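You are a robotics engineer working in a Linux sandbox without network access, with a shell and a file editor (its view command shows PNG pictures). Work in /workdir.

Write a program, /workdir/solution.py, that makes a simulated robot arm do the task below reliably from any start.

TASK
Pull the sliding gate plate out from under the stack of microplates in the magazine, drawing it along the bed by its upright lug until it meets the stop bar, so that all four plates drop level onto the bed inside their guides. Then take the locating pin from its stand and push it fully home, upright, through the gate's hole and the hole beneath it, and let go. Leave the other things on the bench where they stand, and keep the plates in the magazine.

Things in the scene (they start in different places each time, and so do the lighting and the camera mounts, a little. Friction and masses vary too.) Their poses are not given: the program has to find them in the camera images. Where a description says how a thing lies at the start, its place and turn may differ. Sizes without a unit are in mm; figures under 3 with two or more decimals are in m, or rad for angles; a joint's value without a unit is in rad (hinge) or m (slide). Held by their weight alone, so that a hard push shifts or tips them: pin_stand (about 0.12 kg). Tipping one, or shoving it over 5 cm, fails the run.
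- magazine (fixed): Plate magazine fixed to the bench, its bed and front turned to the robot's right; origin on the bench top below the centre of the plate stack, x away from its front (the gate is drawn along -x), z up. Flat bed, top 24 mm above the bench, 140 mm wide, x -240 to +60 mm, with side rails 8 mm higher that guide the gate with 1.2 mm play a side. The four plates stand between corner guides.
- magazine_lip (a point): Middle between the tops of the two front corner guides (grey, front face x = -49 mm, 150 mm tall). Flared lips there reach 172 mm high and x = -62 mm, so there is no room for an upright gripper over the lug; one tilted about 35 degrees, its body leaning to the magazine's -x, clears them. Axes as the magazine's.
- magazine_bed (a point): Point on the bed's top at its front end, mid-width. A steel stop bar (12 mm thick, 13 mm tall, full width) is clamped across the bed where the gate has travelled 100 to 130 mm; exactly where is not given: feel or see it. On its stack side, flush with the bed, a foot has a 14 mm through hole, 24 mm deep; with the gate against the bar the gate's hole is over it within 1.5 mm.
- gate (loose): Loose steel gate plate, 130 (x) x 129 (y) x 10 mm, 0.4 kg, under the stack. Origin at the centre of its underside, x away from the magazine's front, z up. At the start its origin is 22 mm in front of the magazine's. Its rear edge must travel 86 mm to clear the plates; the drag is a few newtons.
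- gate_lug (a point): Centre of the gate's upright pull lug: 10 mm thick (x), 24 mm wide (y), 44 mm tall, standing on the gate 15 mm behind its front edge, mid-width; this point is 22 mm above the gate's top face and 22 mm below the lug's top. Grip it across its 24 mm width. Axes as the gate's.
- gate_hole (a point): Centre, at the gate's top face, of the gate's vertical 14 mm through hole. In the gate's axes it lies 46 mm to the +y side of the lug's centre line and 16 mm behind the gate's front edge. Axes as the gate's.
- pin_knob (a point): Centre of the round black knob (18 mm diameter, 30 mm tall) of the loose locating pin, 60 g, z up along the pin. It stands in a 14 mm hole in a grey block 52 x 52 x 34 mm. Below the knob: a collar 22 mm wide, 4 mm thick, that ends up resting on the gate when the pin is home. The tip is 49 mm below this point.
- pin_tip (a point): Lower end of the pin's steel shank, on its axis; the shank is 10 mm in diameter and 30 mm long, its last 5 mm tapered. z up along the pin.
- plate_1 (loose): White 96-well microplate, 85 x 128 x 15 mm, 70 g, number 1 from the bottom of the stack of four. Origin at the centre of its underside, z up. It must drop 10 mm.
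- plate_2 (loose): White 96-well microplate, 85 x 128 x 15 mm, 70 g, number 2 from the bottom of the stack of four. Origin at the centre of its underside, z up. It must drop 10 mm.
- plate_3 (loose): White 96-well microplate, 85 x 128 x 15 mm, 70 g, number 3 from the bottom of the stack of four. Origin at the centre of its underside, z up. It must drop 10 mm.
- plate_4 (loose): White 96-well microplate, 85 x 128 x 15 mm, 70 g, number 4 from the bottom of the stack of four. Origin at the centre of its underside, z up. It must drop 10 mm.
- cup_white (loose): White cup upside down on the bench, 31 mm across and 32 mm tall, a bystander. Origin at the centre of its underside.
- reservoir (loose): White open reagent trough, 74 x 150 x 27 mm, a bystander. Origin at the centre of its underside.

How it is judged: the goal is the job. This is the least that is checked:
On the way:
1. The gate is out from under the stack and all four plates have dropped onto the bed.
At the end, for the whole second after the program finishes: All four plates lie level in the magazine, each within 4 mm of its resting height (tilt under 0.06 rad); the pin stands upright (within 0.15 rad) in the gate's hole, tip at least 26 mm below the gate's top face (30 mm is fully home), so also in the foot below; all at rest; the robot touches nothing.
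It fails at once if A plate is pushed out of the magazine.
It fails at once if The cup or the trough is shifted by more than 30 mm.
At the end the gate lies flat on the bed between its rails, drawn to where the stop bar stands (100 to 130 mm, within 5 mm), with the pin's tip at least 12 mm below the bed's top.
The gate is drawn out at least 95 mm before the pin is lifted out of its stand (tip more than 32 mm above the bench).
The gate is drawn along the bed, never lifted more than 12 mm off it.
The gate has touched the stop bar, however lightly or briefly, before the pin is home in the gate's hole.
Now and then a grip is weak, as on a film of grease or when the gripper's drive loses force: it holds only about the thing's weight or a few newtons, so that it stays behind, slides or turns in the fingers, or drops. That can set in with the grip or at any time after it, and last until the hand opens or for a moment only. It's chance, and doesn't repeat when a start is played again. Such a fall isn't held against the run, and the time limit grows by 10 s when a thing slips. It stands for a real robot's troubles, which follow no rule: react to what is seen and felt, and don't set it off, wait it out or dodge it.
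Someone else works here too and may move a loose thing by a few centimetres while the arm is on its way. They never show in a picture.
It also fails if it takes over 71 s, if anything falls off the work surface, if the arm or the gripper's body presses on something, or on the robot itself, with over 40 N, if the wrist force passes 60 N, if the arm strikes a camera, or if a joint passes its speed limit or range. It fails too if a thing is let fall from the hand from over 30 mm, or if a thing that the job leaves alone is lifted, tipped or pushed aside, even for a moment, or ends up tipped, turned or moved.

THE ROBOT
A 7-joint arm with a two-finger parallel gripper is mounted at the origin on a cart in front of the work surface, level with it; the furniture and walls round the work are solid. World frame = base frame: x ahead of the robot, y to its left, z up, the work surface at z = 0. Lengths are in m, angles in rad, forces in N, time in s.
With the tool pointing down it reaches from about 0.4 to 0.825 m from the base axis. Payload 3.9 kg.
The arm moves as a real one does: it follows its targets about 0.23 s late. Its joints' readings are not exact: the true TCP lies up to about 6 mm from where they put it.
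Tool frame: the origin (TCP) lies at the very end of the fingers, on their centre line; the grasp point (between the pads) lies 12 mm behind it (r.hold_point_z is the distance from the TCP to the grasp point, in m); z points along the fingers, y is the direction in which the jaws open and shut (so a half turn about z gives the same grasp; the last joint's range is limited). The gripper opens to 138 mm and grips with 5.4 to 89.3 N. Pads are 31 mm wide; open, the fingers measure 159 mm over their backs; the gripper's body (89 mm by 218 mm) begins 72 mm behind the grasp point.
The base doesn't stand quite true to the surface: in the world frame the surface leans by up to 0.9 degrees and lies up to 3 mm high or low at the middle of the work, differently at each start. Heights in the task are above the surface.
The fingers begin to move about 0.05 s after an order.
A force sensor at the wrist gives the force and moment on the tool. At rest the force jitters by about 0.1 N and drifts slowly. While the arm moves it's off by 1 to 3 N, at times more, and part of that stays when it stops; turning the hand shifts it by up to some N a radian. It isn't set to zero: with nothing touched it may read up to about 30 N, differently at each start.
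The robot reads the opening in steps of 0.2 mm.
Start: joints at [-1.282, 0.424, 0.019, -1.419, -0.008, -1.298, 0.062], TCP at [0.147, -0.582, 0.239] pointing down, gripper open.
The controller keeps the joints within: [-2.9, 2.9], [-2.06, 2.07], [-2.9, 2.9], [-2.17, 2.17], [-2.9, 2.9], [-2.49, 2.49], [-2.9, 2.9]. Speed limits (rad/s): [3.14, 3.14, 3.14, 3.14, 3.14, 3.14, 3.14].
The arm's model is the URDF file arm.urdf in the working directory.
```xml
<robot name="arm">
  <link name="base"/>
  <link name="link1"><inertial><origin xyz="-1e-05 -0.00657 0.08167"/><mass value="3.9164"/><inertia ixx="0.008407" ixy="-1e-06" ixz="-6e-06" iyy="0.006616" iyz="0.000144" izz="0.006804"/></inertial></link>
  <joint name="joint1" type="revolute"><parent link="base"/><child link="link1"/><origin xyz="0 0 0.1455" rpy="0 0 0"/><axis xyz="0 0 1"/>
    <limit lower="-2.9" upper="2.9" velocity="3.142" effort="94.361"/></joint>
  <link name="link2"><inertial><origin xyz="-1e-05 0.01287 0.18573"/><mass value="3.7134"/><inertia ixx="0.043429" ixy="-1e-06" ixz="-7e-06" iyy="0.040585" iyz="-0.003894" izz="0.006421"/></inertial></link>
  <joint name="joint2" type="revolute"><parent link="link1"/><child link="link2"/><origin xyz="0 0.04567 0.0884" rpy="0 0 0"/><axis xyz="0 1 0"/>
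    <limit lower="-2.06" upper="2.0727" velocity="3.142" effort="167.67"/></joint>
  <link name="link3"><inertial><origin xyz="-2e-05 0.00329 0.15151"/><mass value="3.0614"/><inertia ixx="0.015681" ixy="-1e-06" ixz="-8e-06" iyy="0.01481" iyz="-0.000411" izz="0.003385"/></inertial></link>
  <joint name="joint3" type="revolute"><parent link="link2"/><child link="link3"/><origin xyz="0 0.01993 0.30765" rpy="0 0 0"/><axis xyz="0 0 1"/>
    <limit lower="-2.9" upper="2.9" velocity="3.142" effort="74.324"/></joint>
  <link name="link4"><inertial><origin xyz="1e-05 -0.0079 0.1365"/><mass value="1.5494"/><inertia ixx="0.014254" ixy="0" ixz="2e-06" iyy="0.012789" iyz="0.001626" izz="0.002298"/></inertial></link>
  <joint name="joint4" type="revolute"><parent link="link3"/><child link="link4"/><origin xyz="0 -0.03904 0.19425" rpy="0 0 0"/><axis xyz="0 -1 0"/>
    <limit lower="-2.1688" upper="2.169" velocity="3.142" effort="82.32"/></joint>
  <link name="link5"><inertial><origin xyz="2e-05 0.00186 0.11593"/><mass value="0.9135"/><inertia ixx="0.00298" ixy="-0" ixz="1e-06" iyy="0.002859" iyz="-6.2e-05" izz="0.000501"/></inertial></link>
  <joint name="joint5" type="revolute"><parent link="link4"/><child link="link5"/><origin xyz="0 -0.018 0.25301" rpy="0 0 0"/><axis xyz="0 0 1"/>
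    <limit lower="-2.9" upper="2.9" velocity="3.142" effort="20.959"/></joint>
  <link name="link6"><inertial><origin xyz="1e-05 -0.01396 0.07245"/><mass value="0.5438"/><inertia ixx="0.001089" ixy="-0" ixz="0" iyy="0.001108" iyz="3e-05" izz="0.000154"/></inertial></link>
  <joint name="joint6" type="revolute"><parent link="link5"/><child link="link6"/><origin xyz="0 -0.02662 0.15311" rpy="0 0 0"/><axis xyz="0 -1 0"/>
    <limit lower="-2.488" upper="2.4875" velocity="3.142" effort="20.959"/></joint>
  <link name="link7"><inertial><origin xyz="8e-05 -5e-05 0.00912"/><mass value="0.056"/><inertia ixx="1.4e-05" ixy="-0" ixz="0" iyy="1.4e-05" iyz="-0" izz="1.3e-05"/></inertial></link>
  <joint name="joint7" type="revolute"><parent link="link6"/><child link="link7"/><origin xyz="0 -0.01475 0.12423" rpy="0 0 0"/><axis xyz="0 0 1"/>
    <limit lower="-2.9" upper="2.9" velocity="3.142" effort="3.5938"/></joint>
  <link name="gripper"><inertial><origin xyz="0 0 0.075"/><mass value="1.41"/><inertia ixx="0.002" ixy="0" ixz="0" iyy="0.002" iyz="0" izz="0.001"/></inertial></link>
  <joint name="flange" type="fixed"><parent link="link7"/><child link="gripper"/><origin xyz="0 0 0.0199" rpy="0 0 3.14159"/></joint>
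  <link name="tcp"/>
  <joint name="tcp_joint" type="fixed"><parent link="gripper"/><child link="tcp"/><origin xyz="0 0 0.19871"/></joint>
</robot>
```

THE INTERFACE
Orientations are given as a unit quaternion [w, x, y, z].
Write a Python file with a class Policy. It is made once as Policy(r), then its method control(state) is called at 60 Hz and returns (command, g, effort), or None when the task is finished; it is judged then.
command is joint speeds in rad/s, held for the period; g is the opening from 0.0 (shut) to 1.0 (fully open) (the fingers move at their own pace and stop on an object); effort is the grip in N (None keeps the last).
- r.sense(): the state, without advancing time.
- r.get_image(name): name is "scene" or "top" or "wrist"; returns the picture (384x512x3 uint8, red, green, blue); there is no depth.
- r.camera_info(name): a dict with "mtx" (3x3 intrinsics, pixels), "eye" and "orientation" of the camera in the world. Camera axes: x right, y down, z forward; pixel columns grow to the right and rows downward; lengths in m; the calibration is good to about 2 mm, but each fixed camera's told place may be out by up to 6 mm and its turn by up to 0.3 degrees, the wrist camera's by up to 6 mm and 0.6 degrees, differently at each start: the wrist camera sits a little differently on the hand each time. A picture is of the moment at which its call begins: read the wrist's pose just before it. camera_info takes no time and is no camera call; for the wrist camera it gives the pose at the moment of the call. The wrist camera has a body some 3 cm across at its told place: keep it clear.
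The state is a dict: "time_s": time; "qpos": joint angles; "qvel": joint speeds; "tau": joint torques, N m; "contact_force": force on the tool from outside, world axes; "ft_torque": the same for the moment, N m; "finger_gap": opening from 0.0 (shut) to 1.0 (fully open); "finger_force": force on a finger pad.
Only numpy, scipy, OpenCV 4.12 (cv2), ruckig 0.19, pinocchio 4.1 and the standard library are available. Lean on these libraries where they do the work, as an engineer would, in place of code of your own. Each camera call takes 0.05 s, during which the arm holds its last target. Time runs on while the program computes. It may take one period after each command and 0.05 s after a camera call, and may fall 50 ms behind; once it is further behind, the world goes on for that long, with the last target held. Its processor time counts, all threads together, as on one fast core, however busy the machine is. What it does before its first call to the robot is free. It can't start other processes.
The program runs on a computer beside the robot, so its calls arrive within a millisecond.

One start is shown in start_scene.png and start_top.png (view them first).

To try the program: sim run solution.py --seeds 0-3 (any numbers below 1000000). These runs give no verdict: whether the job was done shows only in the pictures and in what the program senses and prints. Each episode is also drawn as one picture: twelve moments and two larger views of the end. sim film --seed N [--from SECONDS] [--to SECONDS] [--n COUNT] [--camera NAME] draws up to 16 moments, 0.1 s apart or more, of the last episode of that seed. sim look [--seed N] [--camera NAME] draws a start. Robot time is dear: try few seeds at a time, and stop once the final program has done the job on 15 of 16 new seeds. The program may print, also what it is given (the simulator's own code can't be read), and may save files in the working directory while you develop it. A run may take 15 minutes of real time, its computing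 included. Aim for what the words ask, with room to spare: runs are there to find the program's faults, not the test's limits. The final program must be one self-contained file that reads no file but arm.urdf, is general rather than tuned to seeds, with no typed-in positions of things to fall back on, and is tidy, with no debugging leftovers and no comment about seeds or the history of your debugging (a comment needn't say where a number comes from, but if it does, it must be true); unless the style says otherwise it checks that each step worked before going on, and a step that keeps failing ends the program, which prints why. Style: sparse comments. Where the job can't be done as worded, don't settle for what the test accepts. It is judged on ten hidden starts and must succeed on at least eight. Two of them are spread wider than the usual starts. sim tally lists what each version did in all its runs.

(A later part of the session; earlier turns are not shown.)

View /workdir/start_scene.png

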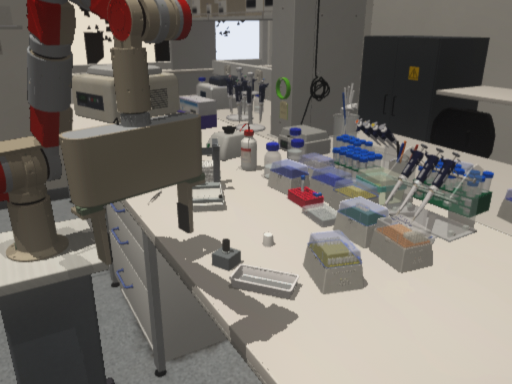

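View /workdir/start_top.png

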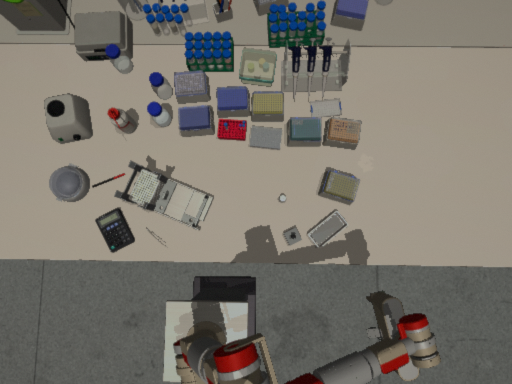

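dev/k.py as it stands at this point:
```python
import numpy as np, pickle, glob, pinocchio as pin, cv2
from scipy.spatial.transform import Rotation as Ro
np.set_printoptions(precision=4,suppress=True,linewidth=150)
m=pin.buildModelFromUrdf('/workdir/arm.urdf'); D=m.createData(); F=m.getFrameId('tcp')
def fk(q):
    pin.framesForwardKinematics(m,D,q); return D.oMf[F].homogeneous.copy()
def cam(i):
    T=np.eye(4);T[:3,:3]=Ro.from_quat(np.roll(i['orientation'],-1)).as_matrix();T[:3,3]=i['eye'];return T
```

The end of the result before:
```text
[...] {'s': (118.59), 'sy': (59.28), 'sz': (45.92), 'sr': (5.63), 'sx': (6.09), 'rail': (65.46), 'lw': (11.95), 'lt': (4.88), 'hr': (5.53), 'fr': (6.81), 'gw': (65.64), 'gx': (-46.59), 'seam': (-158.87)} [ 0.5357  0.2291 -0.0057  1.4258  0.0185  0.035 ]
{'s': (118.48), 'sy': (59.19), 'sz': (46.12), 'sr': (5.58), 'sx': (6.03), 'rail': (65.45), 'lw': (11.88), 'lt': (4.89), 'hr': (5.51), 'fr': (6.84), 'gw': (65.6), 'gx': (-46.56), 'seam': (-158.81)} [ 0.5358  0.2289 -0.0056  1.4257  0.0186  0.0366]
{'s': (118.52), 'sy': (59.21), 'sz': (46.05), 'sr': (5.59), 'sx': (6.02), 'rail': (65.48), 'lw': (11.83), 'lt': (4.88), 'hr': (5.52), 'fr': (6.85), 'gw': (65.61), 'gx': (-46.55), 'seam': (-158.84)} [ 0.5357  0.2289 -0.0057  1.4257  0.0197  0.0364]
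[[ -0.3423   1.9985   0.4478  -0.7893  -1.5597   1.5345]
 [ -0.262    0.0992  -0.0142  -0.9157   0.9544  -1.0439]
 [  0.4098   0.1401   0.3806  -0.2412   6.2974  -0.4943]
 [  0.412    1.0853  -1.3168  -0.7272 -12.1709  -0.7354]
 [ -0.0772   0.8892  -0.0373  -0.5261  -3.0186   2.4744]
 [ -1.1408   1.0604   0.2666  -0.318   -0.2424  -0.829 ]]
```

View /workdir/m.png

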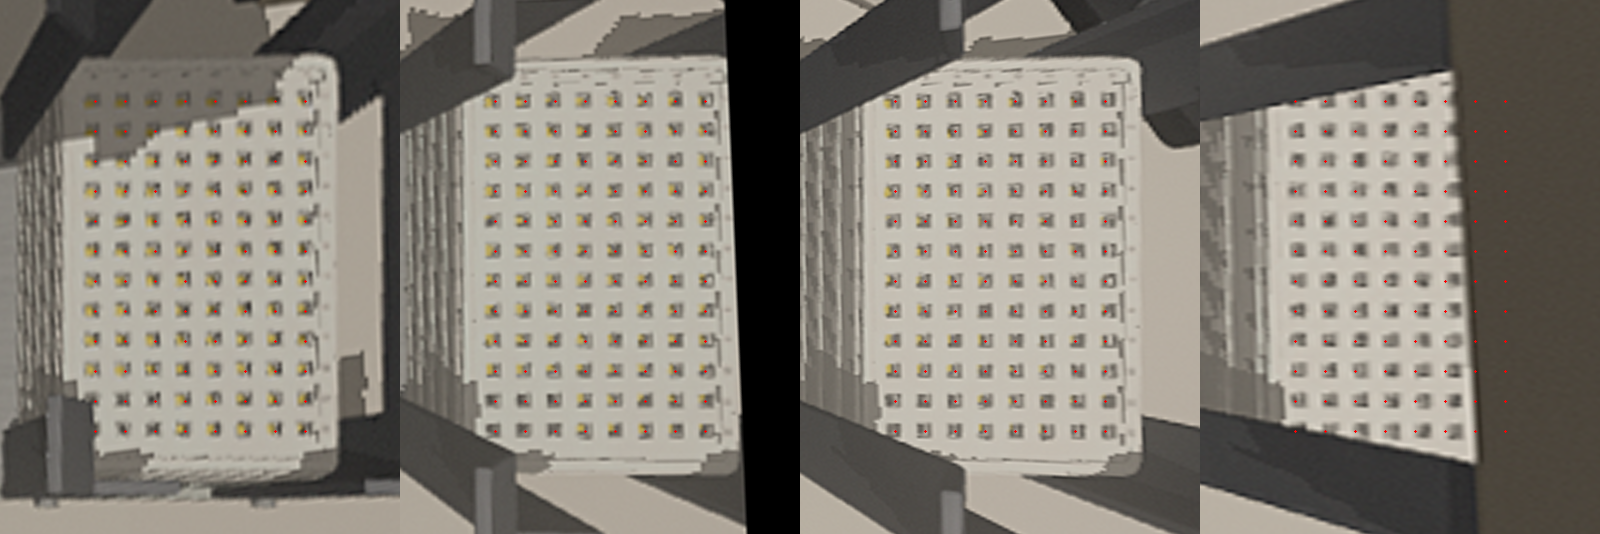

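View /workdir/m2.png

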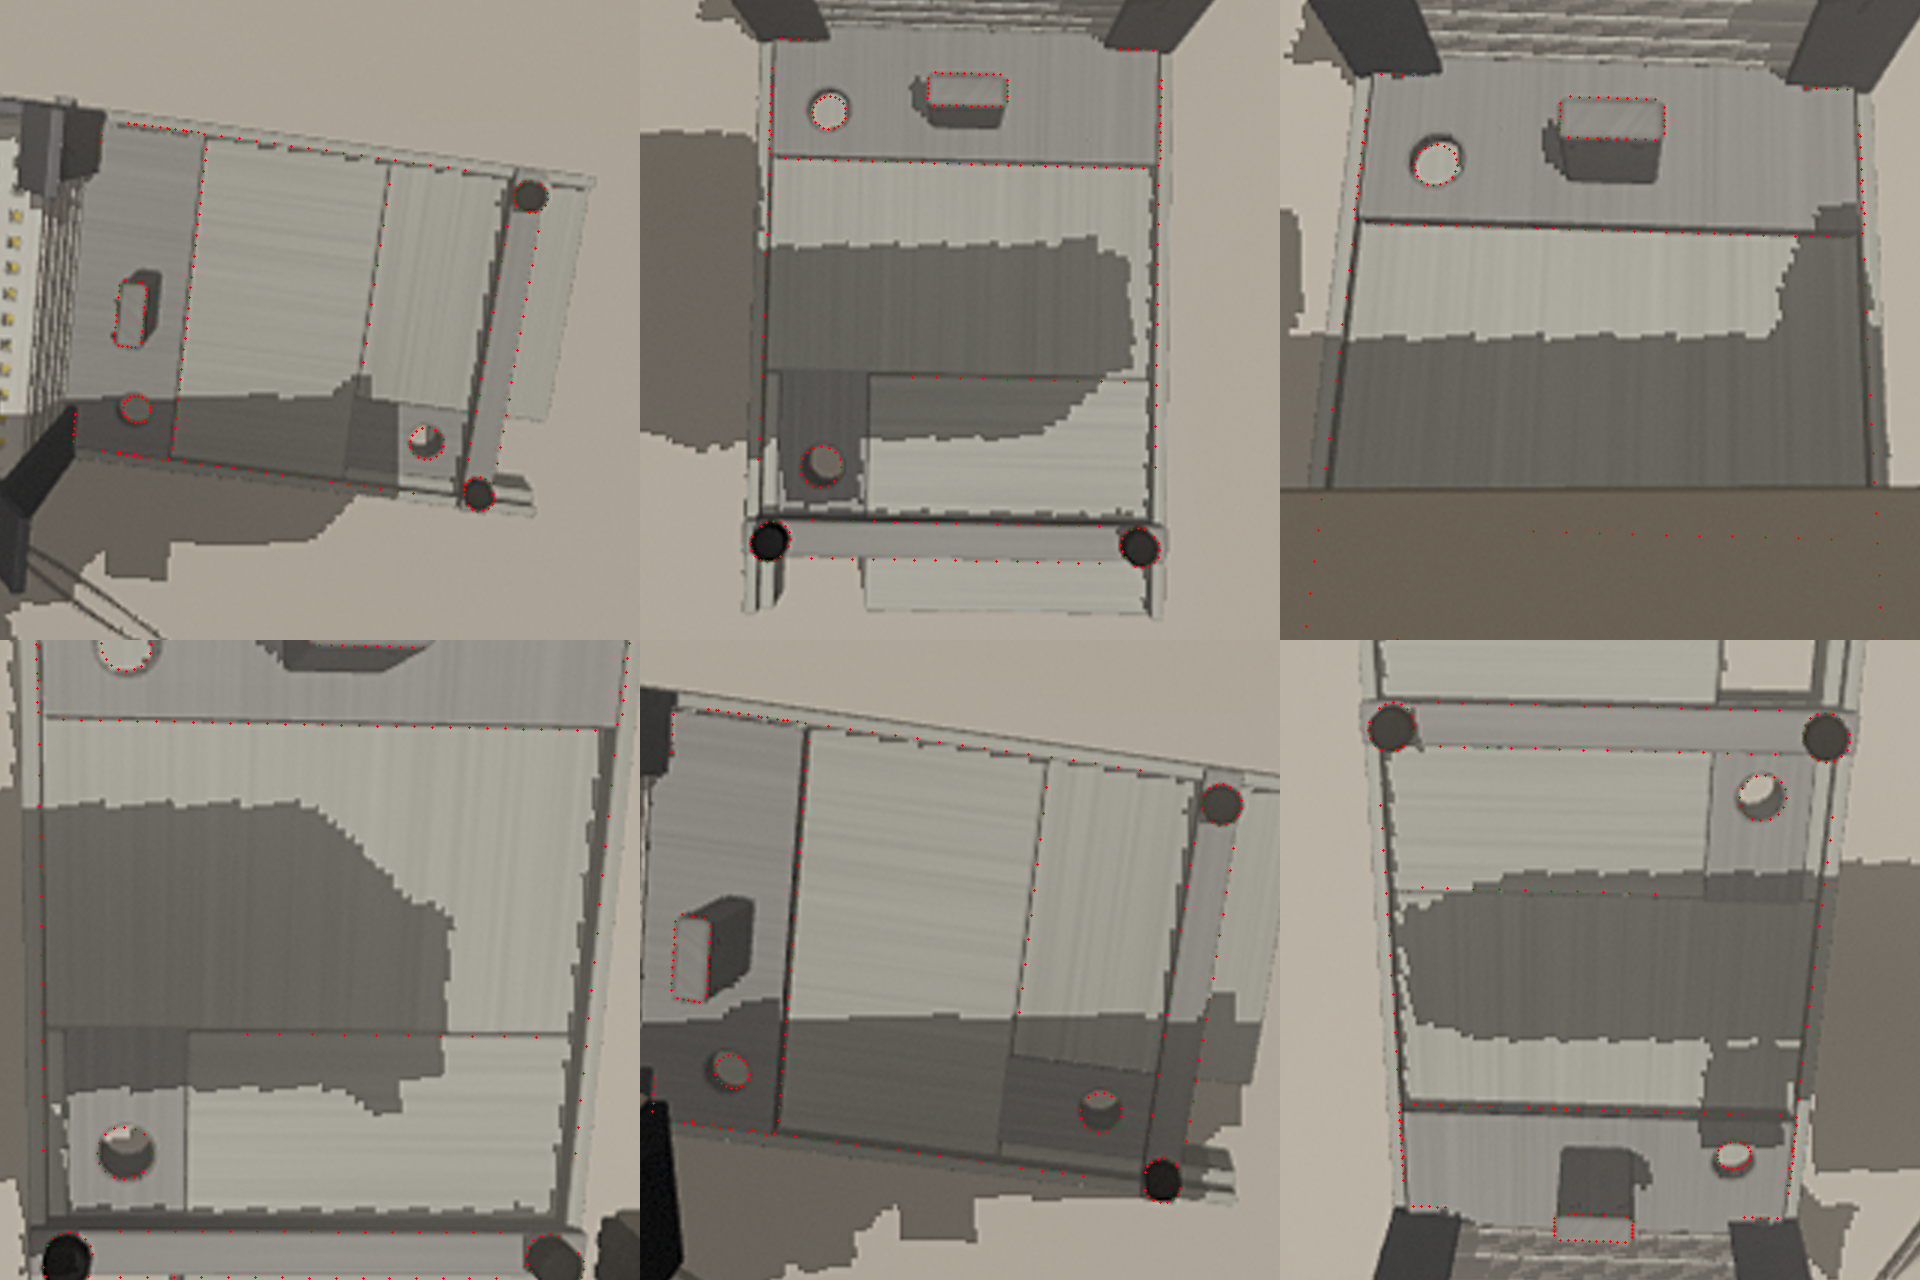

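```bash
cd /workdir/dev; cat >> c3.py <<'E'
print('----')
Mg=M(p[N:N+6]);b=-87-p[0]
F={'lug':(lambda e:rect(-77,-67,-12,12,78,6,10),(-72,0,78)),'s+':(lambda e:cyl(b-6,59.2,37,46,5.6,20,e),(b-6,59.2,41.5)),'s-':(lambda e:cyl(b-6,-59.2,37,46,5.6,20,e),(b-6,-59.2,41.5)),'foot':(lambda e:circ((b+16,46,24),7,20),(b+16,46,24))}
for nm,(fn,c) in F.items():
    A=[];B=[];c=np.array(c)*1e-3;used=[]
    for i,T in zip(ids,cams(p)):
        u=proj(K,T,c)
        if u[1]>320: continue
        E=fn(T[:3,3]);q,n,bb=match(prep(W[i][3]),K,T,E,1.5);p0=proj(K,T,E[:,:3])
        u=u+least_squares(lambda d:((p0+d-q)*n).sum(1),[0,0],loss='soft_l1',f_scale=.4).x
        C=fk(W[i][1]['qpos'])@H;d=C[:3,:3]@np.linalg.solve(K,[*u,1]);d/=np.linalg.norm(d);Pm=np.eye(3)-np.outer(d,d);A.append(Pm);B.append(Pm@C[:3,3]);used.append(i)
    X=np.linalg.lstsq(np.vstack(A),np.concatenate(B),rcond=None)[0]
    print(nm,X*1e3,(Mg@[*c,1])[:3]*1e3,used,[(1e3*(a@X-b_))[:2].round(1) for a,b_ in zip(A,B)])
E
python3 c3.py | sed -n '/----/,$p'
```

```text
----
lug [527.105  161.3022  73.4301] [527.2385 160.3266  74.9006] [7, 8, 9, 10, 11, 12] [array([ 0.4, -1.6]), array([-0.1,  0.3]), array([0.1, 1.2]), array([0.5, 0.5]), array([ 0.5, -0.7]), array([-1.4,  0.4])]
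s+ [446.6989  30.0116  40.9087] [447.6591  29.7307  44.6818] [7, 8, 10, 11, 12] [array([-0.2, -1.5]), array([0.4, 0.9]), array([0.8, 0.5]), array([ 0.1, -0.5]), array([-1.1,  0.5])]
s- [565.073   12.6797  38.1312] [564.7857  12.5712  42.3442] [7, 8, 10, 11, 12] [array([-0.3, -1.4]), array([0.5, 0.9]), array([0.9, 0.7]), array([ 0. , -0.6]), array([-1.2,  0.5])]
foot [463.349   49.5188  21.4533] [463.4544  48.9925  26.135 ] [7, 8, 10, 11, 12] [array([-0.3, -1.2]), array([0.7, 0.9]), array([0.6, 0.5]), array([-0. , -0.6]), array([-1. ,  0.3])]
```

```bash
cd /workdir; cat > dev/a_vision.py <<'E'
"""Draw the gate from under a microplate stack to its stop bar, then lock it with the pin."""
import itertools

import cv2
import numpy as np
import pinocchio
from ruckig import InputParameter, Ruckig, Trajectory
from scipy.optimize import least_squares
from scipy.spatial.transform import Rotation

cv2.setNumThreads(1)

DT = 1 / 60
MM = 1e-3
X, Y, Z = np.eye(3)
FULL_GAP = 138 * MM
JOINT_LIMIT = np.array([2.9, 2.06, 2.9, 2.17, 2.9, 2.49, 2.9]) - 0.02

# In the magazine's frame, with the gate not yet drawn.
LUG_GRIP = np.array([-72, 0, 64]) * MM
GATE_HOLE = np.array([-71, 46, 34]) * MM
STACK_TOP = 93 * MM
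PLATE_DROP = 10 * MM

# The pin's frame is at the knob's centre, z along the pin towards the knob's top.
TIP = 49 * MM
KNOB_SEATED = 53 * MM


class Failure(Exception):
    pass


def frame(p=(0, 0, 0), rotvec=(0, 0, 0)):
    T = np.eye(4)
    T[:3, :3] = pinocchio.exp3(np.array(rotvec, float))
    T[:3, 3] = p
    return T


def apply(T, points):
    return np.asarray(points) @ T[:3, :3].T + T[:3, 3]


def moved(T, shift):
    return frame(shift) @ T


def heading(v):
    return np.arctan2(v[1], v[0])


def unit(v):
    return v / np.linalg.norm(v, axis=-1, keepdims=True)


def span(half, step):
    n = round(half / step)
    return np.arange(-n, n + 1) * step


def grid(*axes):
    return np.stack(np.meshgrid(*axes, indexing="ij"), -1).reshape(-1, len(axes))


# ---------------------------------------------------------------- edge models
# One row per edge sample: point, tangent, direction of the brighter side (zero if unknown)
# and the part it belongs to. Arguments are in mm.

FIXED, GATE, BAR = range(3)


def samples(points, tangents, bright, part):
    rows = np.zeros((len(points), 10))
    rows[:, :3], rows[:, 3:6], rows[:, 6:9], rows[:, 9] = points * MM, tangents, bright, part
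    return rows


def line(a, b, n, bright=0, part=FIXED):
    a, b = np.array(a, float), np.array(b, float)
    return samples(np.linspace(a, b, n), unit(b - a), bright, part)


def spokes(n):
    angle = (np.arange(n) + 0.5) * 2 * np.pi / n
    return np.c_[np.cos(angle), np.sin(angle), np.zeros(n)]


def circle(centre, radius, n, part=FIXED):
    out = spokes(n)
    return samples(centre + radius * out, np.cross(Z, out), 0, part)


def dark_cylinder(centre, radius, length, eye, n, part=FIXED):
    """Outline of a dark cylinder along z as seen from eye (in m)."""
    out, centre = spokes(n), np.array(centre, float)
    sight = eye / MM - centre
    side_seen = out @ sight > radius
    rows = []
    for end in (-1, 1):
        rim = out[side_seen != (end * sight[2] > length / 2)]
        offset = radius * rim + end * length / 2 * Z
        rows.append(samples(centre + offset, np.cross(Z, rim), unit(offset), part))
    count = int(n * length / (6 * radius) * np.linalg.norm(unit(sight)[:2]))
    if count > 1:
        across = unit(np.cross(Z, sight))
        for flank in (across, -across):
            middle = centre + radius * flank
            rows.append(line(middle - 0.4 * length * Z, middle + 0.4 * length * Z, count, flank, part))
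    return np.vstack(rows)


def pad_edges(gap):
    rows = []
    for s in (1, -1):
        face, back = s * gap / MM / 2, s * (gap / MM / 2 + 2.8)
        rows += [line((-10, face, -1.5), (10, face, -1.5), 12, Z),
                 line((-14.1, face, -5), (-14.1, face, -25), 12, -X),
                 line((14.1, back, -5), (14.1, back, -44), 12, X),
                 line((4, back, -50), (12, back, -50), 8, -Z)]
    return np.vstack(rows)


def gate_edges():
    rows = [line((-87, -60, 34), (-87, 60, 34), 24, part=GATE), circle(GATE_HOLE / MM, 7, 16, GATE)]
    for s in (1, -1):
        rows += [line((-72 + 5 * s, -10, 78), (-72 + 5 * s, 10, 78), 10, part=GATE),
                 line((-75, 12 * s, 78), (-69, 12 * s, 78), 8, part=GATE)]
    return np.vstack(rows)


def bed_edges():
    rows = []
    for s in (1, -1):
        rows += [line((-180, 65.6 * s, 32), (-55, 65.6 * s, 32), 20),
                 line((-47, 49 * s, 35), (-47, 65 * s, 35), 8, -X),
                 line((-48, 45.5 * s, 45), (-48, 45.5 * s, 85), 8, -s * Y)]
    return np.vstack(rows)


def bar_edges(eye):
    rows = [line((x, -48, 37), (x, 48, 37), 12, part=BAR) for x in (-87, -99)]
    rows += [dark_cylinder((-93, y, 41.5), 5.6, 9, eye, 24, BAR) for y in (59.2, -59.2)]
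    return np.vstack(rows)


def knob_edges(eye):
    return dark_cylinder((0, 0, 0), 9, 30, eye, 40)


def slid(edges, travel):
    """The edges with the gate and the bar at their travels along -x."""
    edges = edges.copy()
    edges[:, 0] -= np.r_[0, travel][edges[:, 9].astype(int)]
    return edges


# ---------------------------------------------------------------- image measurements

def lookup(image, uv):
    return cv2.remap(image, uv.astype(np.float32), None, cv2.INTER_LINEAR, borderMode=cv2.BORDER_REPLICATE)


class View:
    """A picture with its camera's pose and a mask of the pixels that show the scene."""

    def __init__(self, image, mtx, pose):
        self.mtx, self.pose = mtx, pose
        self.colour = cv2.GaussianBlur(image.astype(np.float32), (0, 0), 0.7)
        self.tone = np.log(self.colour.mean(2) + 10)
        self.clear = np.zeros(image.shape[:2], np.float32)
        self.clear[3:-3, 3:-3] = 1

    def eye(self, T):
        return apply(np.linalg.inv(T), self.pose[:3, 3])

    def project(self, points, T=np.eye(4)):
        c = apply(np.linalg.inv(self.pose) @ T, points)
        return c[..., :2] / np.maximum(c[..., 2:], 1e-3) * np.diag(self.mtx)[:2] + self.mtx[:2, 2]

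    def hide_hand(self, tool, gap):
        self.clear[305:] = 0
        for s in (1, -1):
            corners = [(x, s * (gap / 2 + y), z) for x in (-0.016, 0.016)
                       for y, z in ((0, 0), (0.011, 0), (0, -0.07), (0.03, -0.07))]
            cv2.fillConvexPoly(self.clear, cv2.convexHull(self.project(corners, tool).astype(np.int32)), 0)

    def outline(self, edges, T):
        """Pixel, normal (towards the brighter side where known) and 'side is known' per sample."""
        uv = self.project(edges[:, :3], T)
        along = unit(self.project(edges[:, :3] + 1e-4 * edges[:, 3:6], T) - uv)
        normal = np.c_[-along[:, 1], along[:, 0]]
        side = ((self.project(edges[:, :3] + 1e-4 * edges[:, 6:9], T) - uv) * normal).sum(1)
        return uv, normal * np.where(side < 0, -1, 1)[:, None], edges[:, 6:9].any(1)

    def support(self, edges, T, shifts, cap=0.06):
        """Mean edge contrast under the model for each shift of it in its own frame."""
        _, normal, signed = self.outline(edges, T)
        uv = self.project(edges[:, :3] + shifts[:, None], T)
        step = (lookup(self.tone, uv + normal) - lookup(self.tone, uv - normal)) / 2
        step = np.where(signed, step, abs(step))
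        return (np.clip(step / cap, -0.5, 1) * lookup(self.clear, uv)).mean(1)

    def match(self, edges, T, reach):
        """Strongest edge within reach pixels of each sample: pixel, normal, and whether it is usable."""
        uv, normal, signed = self.outline(edges, T)
        offsets = span(reach + 1, 0.5)
        profile = lookup(self.colour, uv[:, None] + offsets[:, None] * normal[:, None])
        step = profile[:, 2:] - profile[:, :-2]
        step = np.where(signed[:, None], step.mean(2), np.sqrt((step ** 2).mean(2)))
        rows, k = np.arange(len(uv)), step[:, 1:-1].argmax(1) + 1
        a, b, c = step[rows, k - 1], step[rows, k], step[rows, k + 1]
        offset = offsets[k + 1] + np.clip((a - c) / np.minimum(a - 2 * b + c, -1e-6), -1, 1) / 4
        good = (b >= a) & (b >= c) & (b > 0.025 * (profile.mean((1, 2)) + 20))
        return uv + offset[:, None] * normal, normal, good, lookup(self.clear, uv[None])[0] > 0.5


def search(view, model, poses, shifts, cap=0.06):
    """Best supported of the poses, each tried at all shifts in its own frame."""
    scores = np.array([view.support(model(view.eye(T)), T, shifts, cap) for T in poses])
    i, j = np.unravel_index(scores.argmax(), scores.shape)
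    return poses[i] @ frame(shifts[j]), scores[i, j]


def fit(views, model, T, sigma, travel=(0, 0), reaches=(3, 2, 1.5)):
    """Refine a pose and the two travels on image edges; sigma is the prior on shift and turn.

    Returns the pose, the travels and the share of visible samples that lie on an edge."""
    scale = np.r_[sigma, 0.005, 0.005]

    def unpack(x):
        x = x * scale
        return T @ frame(x[:3], x[3:6]), travel + x[6:]

    def misses(x):
        pose, drawn = unpack(x)
        return np.concatenate([((view.project(slid(edges, drawn)[:, :3], pose) - uv) * normal).sum(1)[good]
                               for view, edges, uv, normal, good in found])

    x = np.zeros(8)
    for reach in reaches:
        pose, drawn = unpack(x)
        found, seen = [], 0
        for view in views:
            edges = model(view.eye(pose), drawn)
            uv, normal, good, visible = view.match(slid(edges, drawn), pose, reach)
            found.append((view, edges, uv, normal, good & visible))
            seen += visible.sum()
        for _ in range(3):
            weight = 1 / np.sqrt(1 + (misses(x) / (0.4 * reach)) ** 2)
            x = least_squares(lambda x: np.r_[weight * misses(x), x], x, max_nfev=3).x
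    return *unpack(x), (abs(misses(x)) < 1).sum() / max(seen, 20)


def calibrate_on_pads(view, gap):
    """The wrist camera's true pose on the hand, from a view whose pose is the told one on the hand."""
    edges = pad_edges(gap)
    shifts = grid(span(9 * MM, 0.75 * MM), span(9 * MM, 0.75 * MM), span(8 * MM, 2 * MM))
    T, _ = search(view, lambda eye: edges, [frame()], shifts, cap=0.15)
    T, _, share = fit([view], lambda eye, travel: edges, T, [0.003] * 3 + [0.002] * 3)
    return np.linalg.inv(T) @ view.pose, share


def magazine_tones():
    """Points of the magazine that show from above, and how light each is."""
    groups = [(grid([-48], [-62, -52, 52, 62], [60, 90, 120, 145]), -1.0),
              (grid([46], [-62, -52, 52, 62], [115, 130, 145]), -1.0),
              (grid([-25, 0, 25], [-45, -15, 15, 45], [93]), 0.6),
              (grid([-80, -65], [-50, -30, 30], [34]), 0.1),
              (grid([-100, -135, -170], [-50, -15, 15], [24]), 0.5),
              (grid([-85, -130, -180, -225], [-88, 88], [0]), 0.5)]
    tones = np.concatenate([np.full(len(points), tone) for points, tone in groups])
    return np.vstack([points for points, _ in groups]) * MM, unit(tones - tones.mean())


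def spot_magazine(top):
    """Rough pose of the magazine: within reach, its front to the robot's right."""
    points, tones = magazine_tones()

    def best(image, places, yaws):
        results = []
        for yaw in yaws:
            seen = lookup(image, top.project(apply(frame(rotvec=yaw * Z), points) + places[:, None]))
            seen -= seen.mean(1, keepdims=True)
            score = seen @ tones / np.sqrt((seen ** 2).sum(1) + 1.0)
            results.append((score.max(), yaw, places[score.argmax()]))
        return max(results, key=lambda result: result[0])

    places = grid(np.arange(0.3, 0.85, 0.009), np.arange(-0.3, 0.6, 0.009), [0])
    _, yaw, place = best(cv2.GaussianBlur(top.tone, (0, 0), 1), places, np.pi / 2 + span(1.1, 0.1))
    places = place + grid(span(0.016, 0.002), span(0.016, 0.002), [0])
    score, yaw, place = best(top.tone, places, yaw + span(0.16, 0.02))
    return frame(place, yaw * Z), score


def survey_magazine(view, rough):
    """Pose of the magazine and travels of gate and bar, from a wrist view of the undrawn gate."""
    edges = np.vstack([gate_edges(), bed_edges()])
    poses = [rough @ frame(rotvec=turn * Z) for turn in span(0.12, 0.02)]
    T, _ = search(view, lambda eye: edges, poses, grid(span(0.026, 0.002), span(0.026, 0.002), [0]))
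    poses = [T @ frame(rotvec=turn * Z) for turn in span(0.02, 0.01)]
    T, _ = search(view, lambda eye: edges, poses, grid(span(0.003, 0.001), span(0.003, 0.001), span(0.012, 0.003)))
    bar = find_travel(view, bar_edges(view.eye(T) + 0.115 * X), T, 0.09, 0.14)
    return fit_magazine([view], T, (0, bar))


def find_travel(view, edges, T, low, high):
    shifts = grid(-np.arange(low, high, 0.0005), span(0.002, 0.001), [0])
    return -shifts[view.support(edges, T, shifts).argmax(), 0]


def fit_magazine(views, T, travel, sigma=(0.004, 0.004, 0.004, 0.005, 0.005, 0.02)):
    def model(eye, drawn):
        return np.vstack([gate_edges(), bed_edges(), bar_edges(eye + drawn[1] * X)])
    return fit(views, model, T, sigma, travel)


def stack_height(view, magazine):
    """Heights of the top plate's front and rear halves, from the spacing of their wells."""
    dark = cv2.GaussianBlur(view.tone, (0, 0), 4) - cv2.GaussianBlur(view.tone, (0, 0), 1.5)
    dark = np.clip(dark, -0.15, 0.15)
    shifts = grid(span(0.004, 0.0005), span(0.003, 0.0005), np.arange(0.074, 0.102, 0.001))
    heights = []
    for rows in ((-31.5, -22.5, -13.5), (13.5, 22.5, 31.5)):
        wells = grid(rows, np.arange(-49.5, 50, 9), [0]) * MM
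        scores = np.array([lookup(dark, view.project(apply(frame(rotvec=turn * Z), wells) + shifts[:, None],
                                                     magazine)).mean(1) for turn in span(0.02, 0.01)])
        heights.append(shifts[scores.max(0).argmax(), 2])
    return np.array(heights)


def spot_knobs(view, centre, half, height, allowed):
    """Dark knob-sized blobs at about the given height, best first, as (score, point)."""
    step = 2 * MM
    xs, ys = centre[0] + span(half, step), centre[1] + span(half, step)
    points = grid(xs, ys, [height]).reshape(len(xs), len(ys), 3)
    uv = view.project(points)
    flat = lookup(view.tone, uv)
    core = cv2.GaussianBlur(flat, (0, 0), 4 * MM / step)
    soft = cv2.GaussianBlur(flat, (0, 0), 1)
    ring = np.sort([np.roll(soft, tuple(np.round(out[:2] * 21 * MM / step).astype(int)), (0, 1))
                    for out in spokes(12)], 0)
    score = (ring[:4].mean(0) - core) * lookup(view.clear, uv) * allowed(points)
    peaks = (score == cv2.dilate(score, np.ones((21, 21)))) & (score > 0.15)
    return sorted(zip(score[peaks], points[peaks]), key=lambda peak: -peak[0])
E
cd dev; cat > t1.py <<'E'
from k import *
import time
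exec(open('a_vision.py').read())
I=[]
for f in sorted(glob.glob('s0_*')):
    d=pickle.load(open(f,'rb'));v=View(d['top'],d['top_i']['mtx'],cam(d['top_i']))
    t=time.process_time();M,s=spot_magazine(v);t1=time.process_time()
    def allowed(p):
        l=apply(np.linalg.inv(M),p);r=np.linalg.norm(p[...,:2],axis=-1)
        return ~((abs(l[...,0]+.08)<.18)&(abs(l[...,1])<.09))&(r>.35)&(r<.85)&(p[...,0]>.3)
    kn=spot_knobs(v,(.55,-.05),.5,.053,allowed);t2=time.process_time()
    w=View(d['wrist'],d['wrist_i']['mtx'],np.linalg.inv(fk(d['st']['qpos']))@cam(d['wrist_i']));H,sh=calibrate_on_pads(w,.138*d['st']['finger_gap']);t3=time.process_time()
    print(M[:2,3],np.degrees(heading(M[:,0])).round(1),round(s,2),[(round(float(a),2),b[:2]) for a,b in kn[:3]],(H-w.pose)[:3,3]*1e3,sh,np.diff([t,t1,t2,t3]))
    o=cv2.resize(d['top'][...,::-1],None,fx=2,fy=2)
    for p in v.project(magazine_tones()[0],M): cv2.circle(o,tuple((p*2+1).astype(int).tolist()),1,(0,0,255),-1)
    for k,(a,b) in enumerate(kn[:4]): cv2.circle(o,tuple((v.project(b)*2+1).astype(int).tolist()),12,(0,255,0) if k==0 else (255,0,0))
    I.append(o[220:560,160:760])
cv2.imwrite('../m.png',np.vstack([np.hstack(I[i:i+3]) for i in (0,3,6)]))
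log,sh=pickle.load(open('p1.pkl','rb'));W=[s for s in sh if s[0]=='wrist'];K=W[0][2]['mtx']
H,_=calibrate_on_pads(View(W[0][3],K,np.linalg.inv(fk(W[0][1]['qpos']))@cam(W[0][2])),.138)
V={}
for i in range(6,16):
    T=fk(W[i][1]['qpos']);V[i]=View(W[i][3],K,T@H);V[i].hide_hand(T,.138)
for i in(7,8,11):
    t=time.process_time();M,tr,sh=survey_magazine(V[i],frame((.55,.24,0),1.35*Z));print(M[:3,3],Ro.from_matrix(M[:3,:3]).as_euler('xyz'),tr,sh,time.process_time()-t,stack_height(V[i],M),time.process_time()-t)
    M,tr,sh=fit_magazine([V[i],V[9]],M,tr);print('  ',M[:3,3],Ro.from_matrix(M[:3,:3]).as_euler('xyz'),tr,sh,apply(M,[-.072,0,.078]),stack_height(V[i],M))
for i in(6,14,15):
    kn=spot_knobs(V[i],(.45,-.2),.08,.053,lambda p:1);print(kn[:2])
    T,s=search(V[i],knob_edges,[frame(kn[0][1])],grid(span(.008,.001),span(.008,.001),[0]));print(s,T[:3,3])
T,_,s=fit([V[14],V[15]],lambda e,t:knob_edges(e),T,[.005]*3+[.01]*3);print(T[:3,3],s)
E
OMP_NUM_THREADS=1 OPENBLAS_NUM_THREADS=1 python3 t1.py
```

View /workdir/m.png

```text
[0.534 0.235] 80.8 0.95 [(0.73, array([ 0.446, -0.202])), (0.27, array([ 0.622, -0.216])), (0.26, array([0.606, 0.404]))] [ 3.2337  3.7906 -1.0801] 1.0 [1.0539 0.0995 0.1422]
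[0.689 0.138] 57.9 0.93 [(0.61, array([ 0.64 , -0.182])), (0.31, array([ 0.44 , -0.342])), (0.29, array([0.496, 0.346]))] [ 4.9208 -1.962  -2.8504] 0.9772727272727273 [1.0053 0.0893 0.1178]
[0.606 0.13 ] 70.5 0.94 [(0.58, array([ 0.388, -0.336])), (0.32, array([0.592, 0.43 ])), (0.31, array([0.49 , 0.336]))] [-0.384   0.2225  1.7543] 1.0 [0.9999 0.0827 0.1173]
[0.586 0.157] 56.8 0.92 [(0.79, array([ 0.586, -0.306])), (0.27, array([0.612, 0.386])), (0.26, array([0.49 , 0.342]))] [-0.3254 -0.571  -6.6969] 0.9886363636363636 [0.8794 0.0639 0.0797]
[0.651 0.154] 62.5 0.93 [(0.71, array([ 0.646, -0.23 ])), (0.32, array([0.494, 0.344])), (0.24, array([ 0.64 , -0.452]))] [-4.0318 -1.8083 -3.2106] 0.9772727272727273 [0.7318 0.067  0.0983]
[0.566 0.157] 64.8 0.92 [(0.45, array([ 0.478, -0.188])), (0.23, array([0.634, 0.338])), (0.22, array([0.492, 0.342]))] [ 0.3948 -1.8436  2.3387] 1.0 [0.8499 0.0769 0.0954]
[0.611 0.164] 61.4 0.93 [(0.63, array([ 0.486, -0.182])), (0.28, array([0.494, 0.346])), (0.26, array([0.62 , 0.382]))] [0.3338 0.4927 0.6988] 0.9318181818181818 [0.8128 0.0869 0.0793]
[0.581 0.22 ] 74.0 0.94 [(0.78, array([ 0.394, -0.376])), (0.34, array([ 0.594, -0.232])), (0.28, array([0.6  , 0.436]))] [ 0.1131 -3.1379  0.9084] 0.9886363636363636 [0.7827 0.0823 0.1455]
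[0.638 0.135] 75.1 0.93 [(0.69, array([ 0.482, -0.316])), (0.33, array([0.492, 0.34 ])), (0.28, array([0.616, 0.38 ]))] [ 1.219   1.7493 -0.702 ] 0.9318181818181818 [0.7471 0.0639 0.0802]
[0.5369 0.2307 0.0026] [0.003  0.0056 1.4284] [-0.0012  0.1168] 0.84375 0.2106705299999998 [0.087 0.087] 0.39270976799999957
   [ 0.5363  0.2311 -0.0009] [0.0078 0.0121 1.4289] [-0.0008  0.1177] 0.6629213483146067 [0.5268 0.1607 0.078 ] [0.089 0.09 ]
[ 0.5367  0.2302 -0.0071] [0.0044 0.0094 1.4276] [-0.0003  0.1203] 0.740909090909091 0.18640098000000016 [0.092 0.094] 0.35285097400000076
   [ 0.5362  0.2294 -0.0063] [0.0099 0.0222 1.4268] [-0.0001  0.1192] 0.7102272727272727 [0.5269 0.1598 0.0732] [0.092 0.094]
[0.5365 0.2299 0.0005] [0.0055 0.0055 1.4273] [-0.0007  0.1174] 0.7783018867924528 0.2039780259999997 [0.09  0.084] 0.3751076179999995
   [ 0.536   0.2309 -0.0017] [0.0118 0.0077 1.4279] [0.001  0.1186] 0.7906976744186046 [0.5268 0.1601 0.0769] [0.093 0.085]
[(np.float32(0.58048344), array([ 0.45 , -0.206,  0.053]))]
0.9958761 [ 0.451 -0.209  0.053]
[(np.float32(0.50093555), array([ 0.444, -0.208,  0.053]))]
0.99027497 [ 0.451 -0.209  0.053]
[(np.float32(0.8405862), array([ 0.444, -0.21 ,  0.053]))]
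0.7750511 [ 0.45  -0.209  0.053]
[ 0.4482 -0.2093  0.0437] 0.86
```

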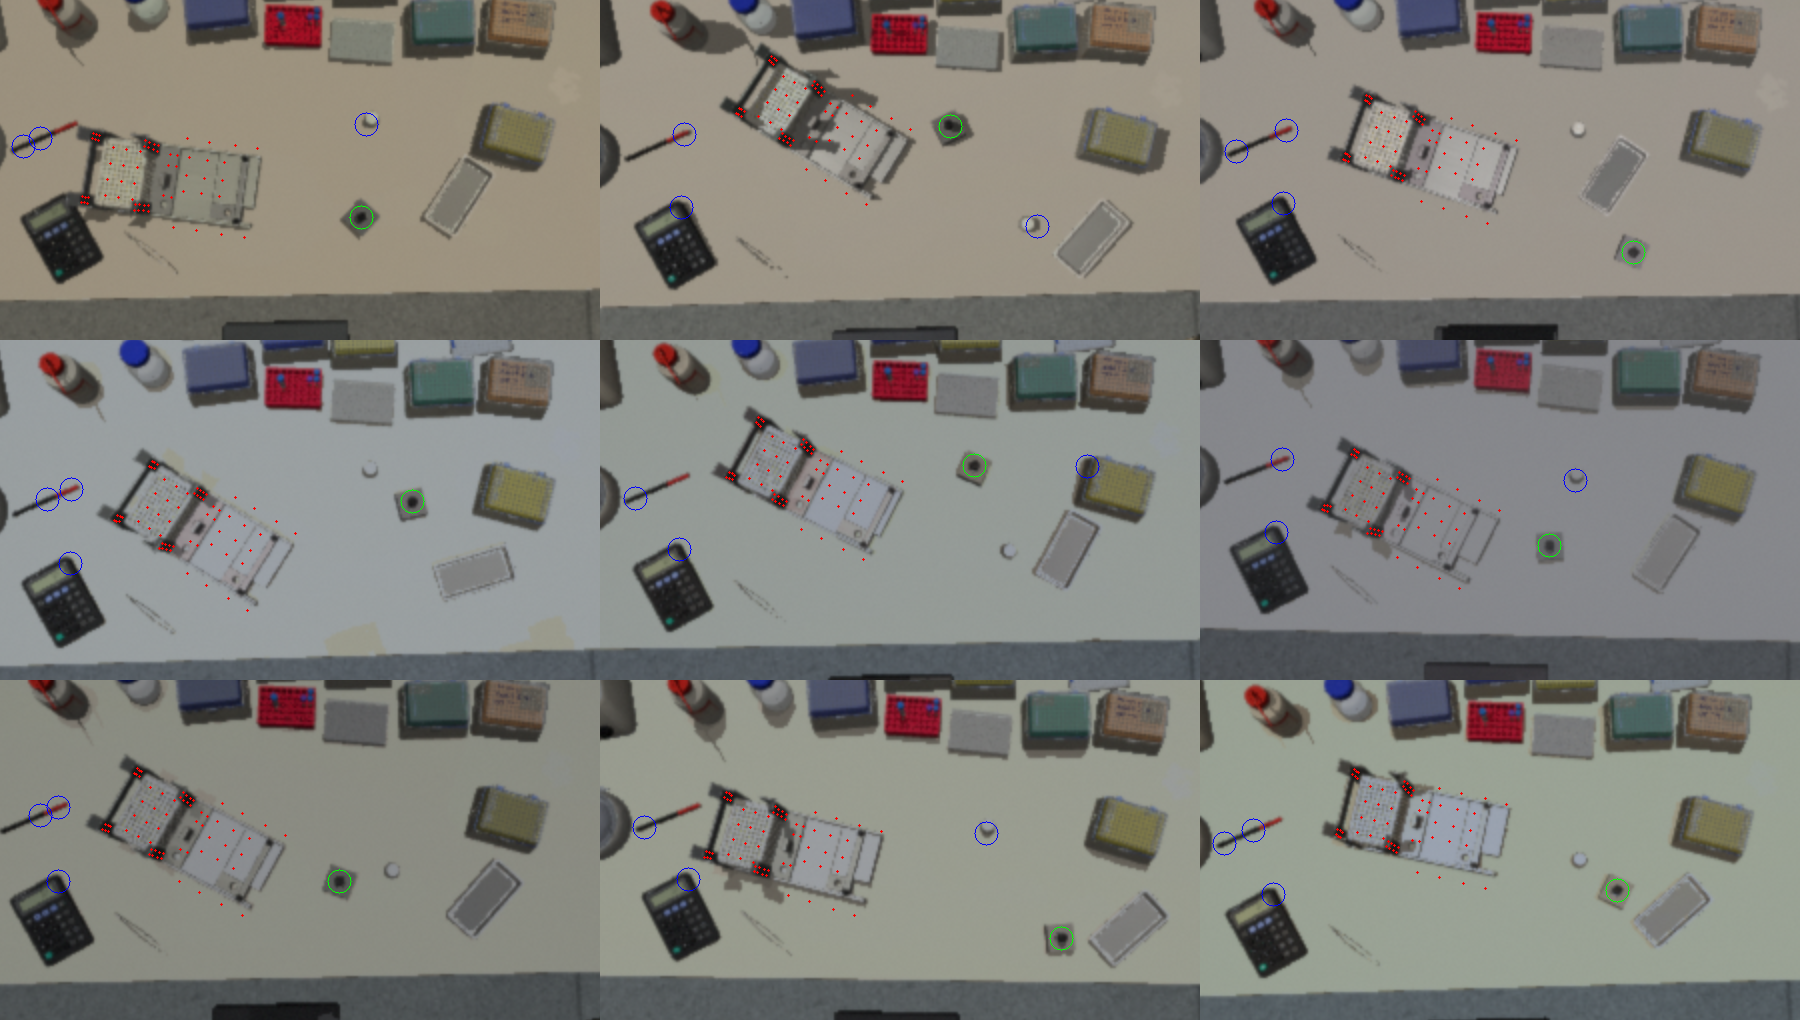

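```bash
cd /workdir; cat > dev/b_arm.py <<'E'


# ---------------------------------------------------------------- kinematics

def hand_pose(point, yaw, tilt=0.0):
    """Tool pointing down with its camera side towards yaw, its body leaning away from there by tilt."""
    return frame(point, yaw * Z) @ frame(rotvec=-tilt * Y) @ frame(rotvec=np.pi * X)


class Arm:
    def __init__(self):
        self.model = pinocchio.buildModelFromUrdf("arm.urdf")
        self.data = self.model.createData()
        self.tcp = self.model.getFrameId("tcp")

    def pose(self, q):
        pinocchio.framesForwardKinematics(self.model, self.data, q)
        return self.data.oMf[self.tcp].homogeneous.copy()

    def error(self, T, q):
        now = self.pose(q)
        return np.r_[T[:3, 3] - now[:3, 3], pinocchio.log3(T[:3, :3] @ now[:3, :3].T)]

    def step(self, T, q, relax):
        """One damped IK step; the spare freedom keeps the elbow up and away from its limit."""
        J = pinocchio.computeFrameJacobian(self.model, self.data, q, self.tcp, pinocchio.LOCAL_WORLD_ALIGNED)
        wish = np.zeros(7)
        wish[2] = -q[2]
        wish[3] = 150 * max(0.0, -2.0 - q[3])
        spare = np.linalg.svd(J)[2][-1]
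        glide = relax * np.clip(spare @ wish, -0.5, 0.5) * spare
        error = self.error(T, q)
        for _ in range(2):
            dq = J.T @ np.linalg.solve(J @ J.T + 1e-5 * np.eye(6), error) + glide
            stuck = abs(q + dq) > JOINT_LIMIT
            if not stuck.any():
                break
            J, glide = J * ~stuck, glide * 0
        return np.clip(q + dq / max(1, abs(dq).max() / 0.2), -JOINT_LIMIT, JOINT_LIMIT)

    def solve(self, T, q):
        for relax in [0.3] * 40 + [0] * 5:
            q = self.step(T, q, relax)
        return q

    def reaches(self, T, q):
        error = self.error(T, q)
        return np.linalg.norm(error[:3]) < 1 * MM and np.linalg.norm(error[3:]) < 0.01
E
cd dev; cat > t2.py <<'E'
from k import *
exec(open('a_vision.py').read());exec(open('b_arm.py').read())
import os;os.chdir('..');A=Arm();q0=np.array([0,.3,0,-1.7,0,-1.1,-1.4])
for x,y,a in[(.534,.235,81),(.586,.157,57),(.566,.157,65),(.689,.138,58),(.54,.13,55),(.52,.15,60),(.50,.15,80),(.52,.2,45),(.72,.27,95)]:
    a=np.radians(a);M=frame((x,y,0),a*Z);print(x,y,round(a,2))
    for nm,T in[(t,hand_pose(apply(M,[-.197,0,.054]),a,np.radians(t))) for t in(35,30,25)]+[('hole',hand_pose(apply(M,[-.201,.046,.05]),a)),('view',hand_pose(apply(M,[-.19,0,.2]),a,.26)),('hv',hand_pose(apply(M,[-.277,.046,.12]),a))]:
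        q=A.solve(T,q0);print('   ',nm,q.round(2),A.reaches(T,q),A.error(T,q).round(3))
E
python3 t2.py
```

```text
0.534 0.235 1.41
    35 [-0.27  0.54  0.   -1.9   0.78 -0.95 -2.24] True [ 0. -0.  0. -0. -0.  0.]
    30 [-0.22  0.51  0.   -1.91  0.7  -0.89 -2.12] True [ 0.  0. -0.  0.  0. -0.]
    25 [-0.16  0.48  0.   -1.91  0.6  -0.84 -2.  ] True [ 0. -0. -0. -0. -0.  0.]
    hole [ 0.28  0.42 -0.15 -2.01  0.09 -0.73 -1.33] True [-0. -0. -0. -0.  0. -0.]
    view [-0.02  0.26  0.   -1.76  0.29 -1.1  -1.56] True [ 0.  0.  0.  0. -0. -0.]
    hv [ 0.    0.26 -0.   -1.99  0.   -0.89 -1.41] True [-0.  0. -0. -0.  0.  0.]
0.586 0.157 0.99
    35 [ 0.03  0.58 -0.58 -2.03  1.21 -1.01 -2.37] True [ 0.  0. -0. -0. -0.  0.]
    30 [ 0.05  0.52 -0.5  -2.03  1.08 -0.89 -2.2 ] True [ 0. -0.  0. -0.  0.  0.]
    25 [ 0.06  0.48 -0.42 -2.02  0.92 -0.8  -2.01] True [ 0. -0. -0. -0.  0. -0.]
    hole [ 0.4   0.44 -0.38 -2.01  0.24 -0.73 -1.12] True [ 0. -0. -0.  0.  0. -0.]
    view [-0.1   0.17 -0.   -1.88  0.28 -0.99 -1.24] True [-0.  0. -0.  0.  0. -0.]
    hv [ 0.38  0.29 -0.5  -2.02  0.18 -0.88 -1.21] True [-0.  0. -0.  0.  0. -0.]
0.566 0.157 1.13
    35 [-0.32  0.5  -0.14 -2.01  0.93 -0.9  -2.27] True [-0.  0.  0.  0.  0. -0.]
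    30 [-0.27  0.47 -0.12 -2.01  0.83 -0.83 -2.13] True [ 0.  0.  0.  0. -0. -0.]
    25 [-0.22  0.44 -0.09 -2.    0.71 -0.78 -1.97] True [ 0. -0. -0. -0. -0.  0.]
    hole [ 0.35  0.44 -0.37 -2.01  0.23 -0.73 -1.3 ] True [ 0. -0.  0. -0. -0.  0.]
    view [-0.14  0.2  -0.   -1.84  0.29 -1.04 -1.41] True [ 0. -0. -0. -0. -0.  0.]
    hv [ 0.18  0.27 -0.33 -2.01  0.11 -0.88 -1.35] True [-0.  0.  0.  0.  0. -0.]
0.689 0.138 1.01
    35 [-0.35  0.57  0.   -1.84  0.88 -0.81 -2.01] True [ 0. -0. -0. -0.  0. -0.]
    30 [-0.3   0.55  0.   -1.83  0.76 -0.78 -1.87] True [ 0. -0.  0.  0. -0.  0.]
    25 [-0.24  0.53  0.   -1.81  0.62 -0.76 -1.71] True [ 0.  0.  0.  0. -0.  0.]
    hole [ 0.05  0.51 -0.   -1.81  0.   -0.82 -0.97] True [ 0. -0.  0. -0.  0.  0.]
    view [-0.12  0.37 -0.   -1.61  0.27 -1.07 -1.25] True [ 0. -0. -0.  0. -0.  0.]
    hv [-0.08  0.37 -0.   -1.84  0.   -0.94 -1.09] True [ 0.  0. -0. -0. -0.  0.]
0.54 0.13 0.96
    35 [ 0.18  0.77 -0.99 -2.1   1.37 -1.29 -2.58] True [ 0. -0. -0.  0.  0. -0.]
    30 [ 0.25  0.7  -0.96 -2.08  1.29 -1.16 -2.45] True [-0. -0. -0.  0.  0. -0.]
    25 [ 0.31  0.64 -0.92 -2.07  1.19 -1.04 -2.31] True [-0.  0. -0.  0.  0.  0.]
    hole [ 0.75  0.63 -0.95 -2.05  0.71 -0.83 -1.58] True [ 0.  0.  0. -0. -0. -0.]
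    view [-0.17  0.08 -0.   -1.99  0.28 -0.98 -1.28] True [ 0.  0.  0.  0. -0. -0.]
    hv [ 0.76  0.46 -1.09 -2.06  0.52 -0.93 -1.58] True [ 0. -0.  0. -0. -0. -0.]
0.52 0.15 1.05
    35 [ 0.18  0.75 -0.95 -2.08  1.32 -1.28 -2.61] True [ 0.  0.  0.  0.  0. -0.]
    30 [ 0.25  0.69 -0.93 -2.08  1.25 -1.16 -2.49] True [ 0. -0.  0.  0.  0. -0.]
    25 [ 0.31  0.63 -0.9  -2.07  1.15 -1.05 -2.35] True [ 0.  0.  0. -0. -0. -0.]
    hole [ 0.81  0.67 -1.03 -2.05  0.78 -0.86 -1.72] True [ 0.  0.  0. -0. -0. -0.]
    view [-0.15  0.08 -0.   -1.99  0.29 -1.   -1.35] True [ 0. -0. -0.  0. -0. -0.]
    hv [ 0.79  0.48 -1.12 -2.06  0.54 -0.94 -1.68] True [ 0.  0. -0.  0.  0. -0.]
0.5 0.15 1.4
    35 [-0.46  0.53  0.   -1.92  0.71 -1.01 -2.34] True [ 0.  0.  0.  0.  0. -0.]
    30 [-0.4   0.5   0.   -1.94  0.64 -0.95 -2.25] True [-0.  0. -0.  0.  0.  0.]
    25 [-0.35  0.46  0.   -1.95  0.57 -0.89 -2.14] True [ 0. -0.  0. -0.  0. -0.]
    hole [ 0.42  0.48 -0.57 -2.02  0.38 -0.74 -1.78] True [ 0.  0.  0.  0. -0. -0.]
    view [-0.2   0.22 -0.   -1.82  0.29 -1.13 -1.72] True [ 0. -0. -0. -0. -0. -0.]
    hv [ 0.    0.26 -0.23 -2.01  0.08 -0.88 -1.67] True [-0.  0. -0.  0.  0. -0.]
0.52 0.2 0.79
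    35 [ 0.94  1.17 -1.68 -1.7   1.65 -1.62 -2.29] False [-0.194 -0.134 -0.126  0.352  0.186 -0.625]
    30 [ 0.96  1.2  -1.7  -1.7   1.62 -1.61 -2.23] False [-0.186 -0.137 -0.115  0.298  0.176 -0.612]
    25 [ 1.    1.23 -1.71 -1.7   1.6  -1.61 -2.18] False [-0.176 -0.143 -0.104  0.255  0.172 -0.614]
    hole [ 1.15  0.8  -1.21 -2.09  0.94 -0.97 -1.38] True [ 0.  0. -0. -0. -0.  0.]
    view [ 0.87  0.04 -0.74 -2.05  0.24 -0.87 -0.79] True [-0.  0. -0. -0.  0. -0.]
    hv [ 1.23  0.77 -1.52 -2.14  0.87 -1.14 -1.51] True [ 0.  0.  0. -0.  0.  0.]
0.72 0.27 1.66
    35 [-0.13  0.94  0.   -1.07  0.61 -1.33 -2.  ] True [ 0.  0. -0.  0. -0.  0.]
    30 [-0.09  0.91  0.   -1.09  0.54 -1.29 -1.94] True [-0.  0.  0.  0.  0. -0.]
    25 [-0.06  0.89  0.   -1.11  0.46 -1.24 -1.88] True [-0.  0.  0. -0. -0. -0.]
    hole [ 0.14  0.76  0.   -1.35 -0.   -1.04 -1.52] True [ 0.  0.  0.  0. -0. -0.]
    view [ 0.03  0.75  0.   -0.96  0.26 -1.45 -1.66] True [ 0.  0. -0.  0.  0. -0.]
    hv [ 0.03  0.7   0.   -1.27 -0.   -1.18 -1.63] True [ 0. -0. -0.  0.  0. -0.]
```

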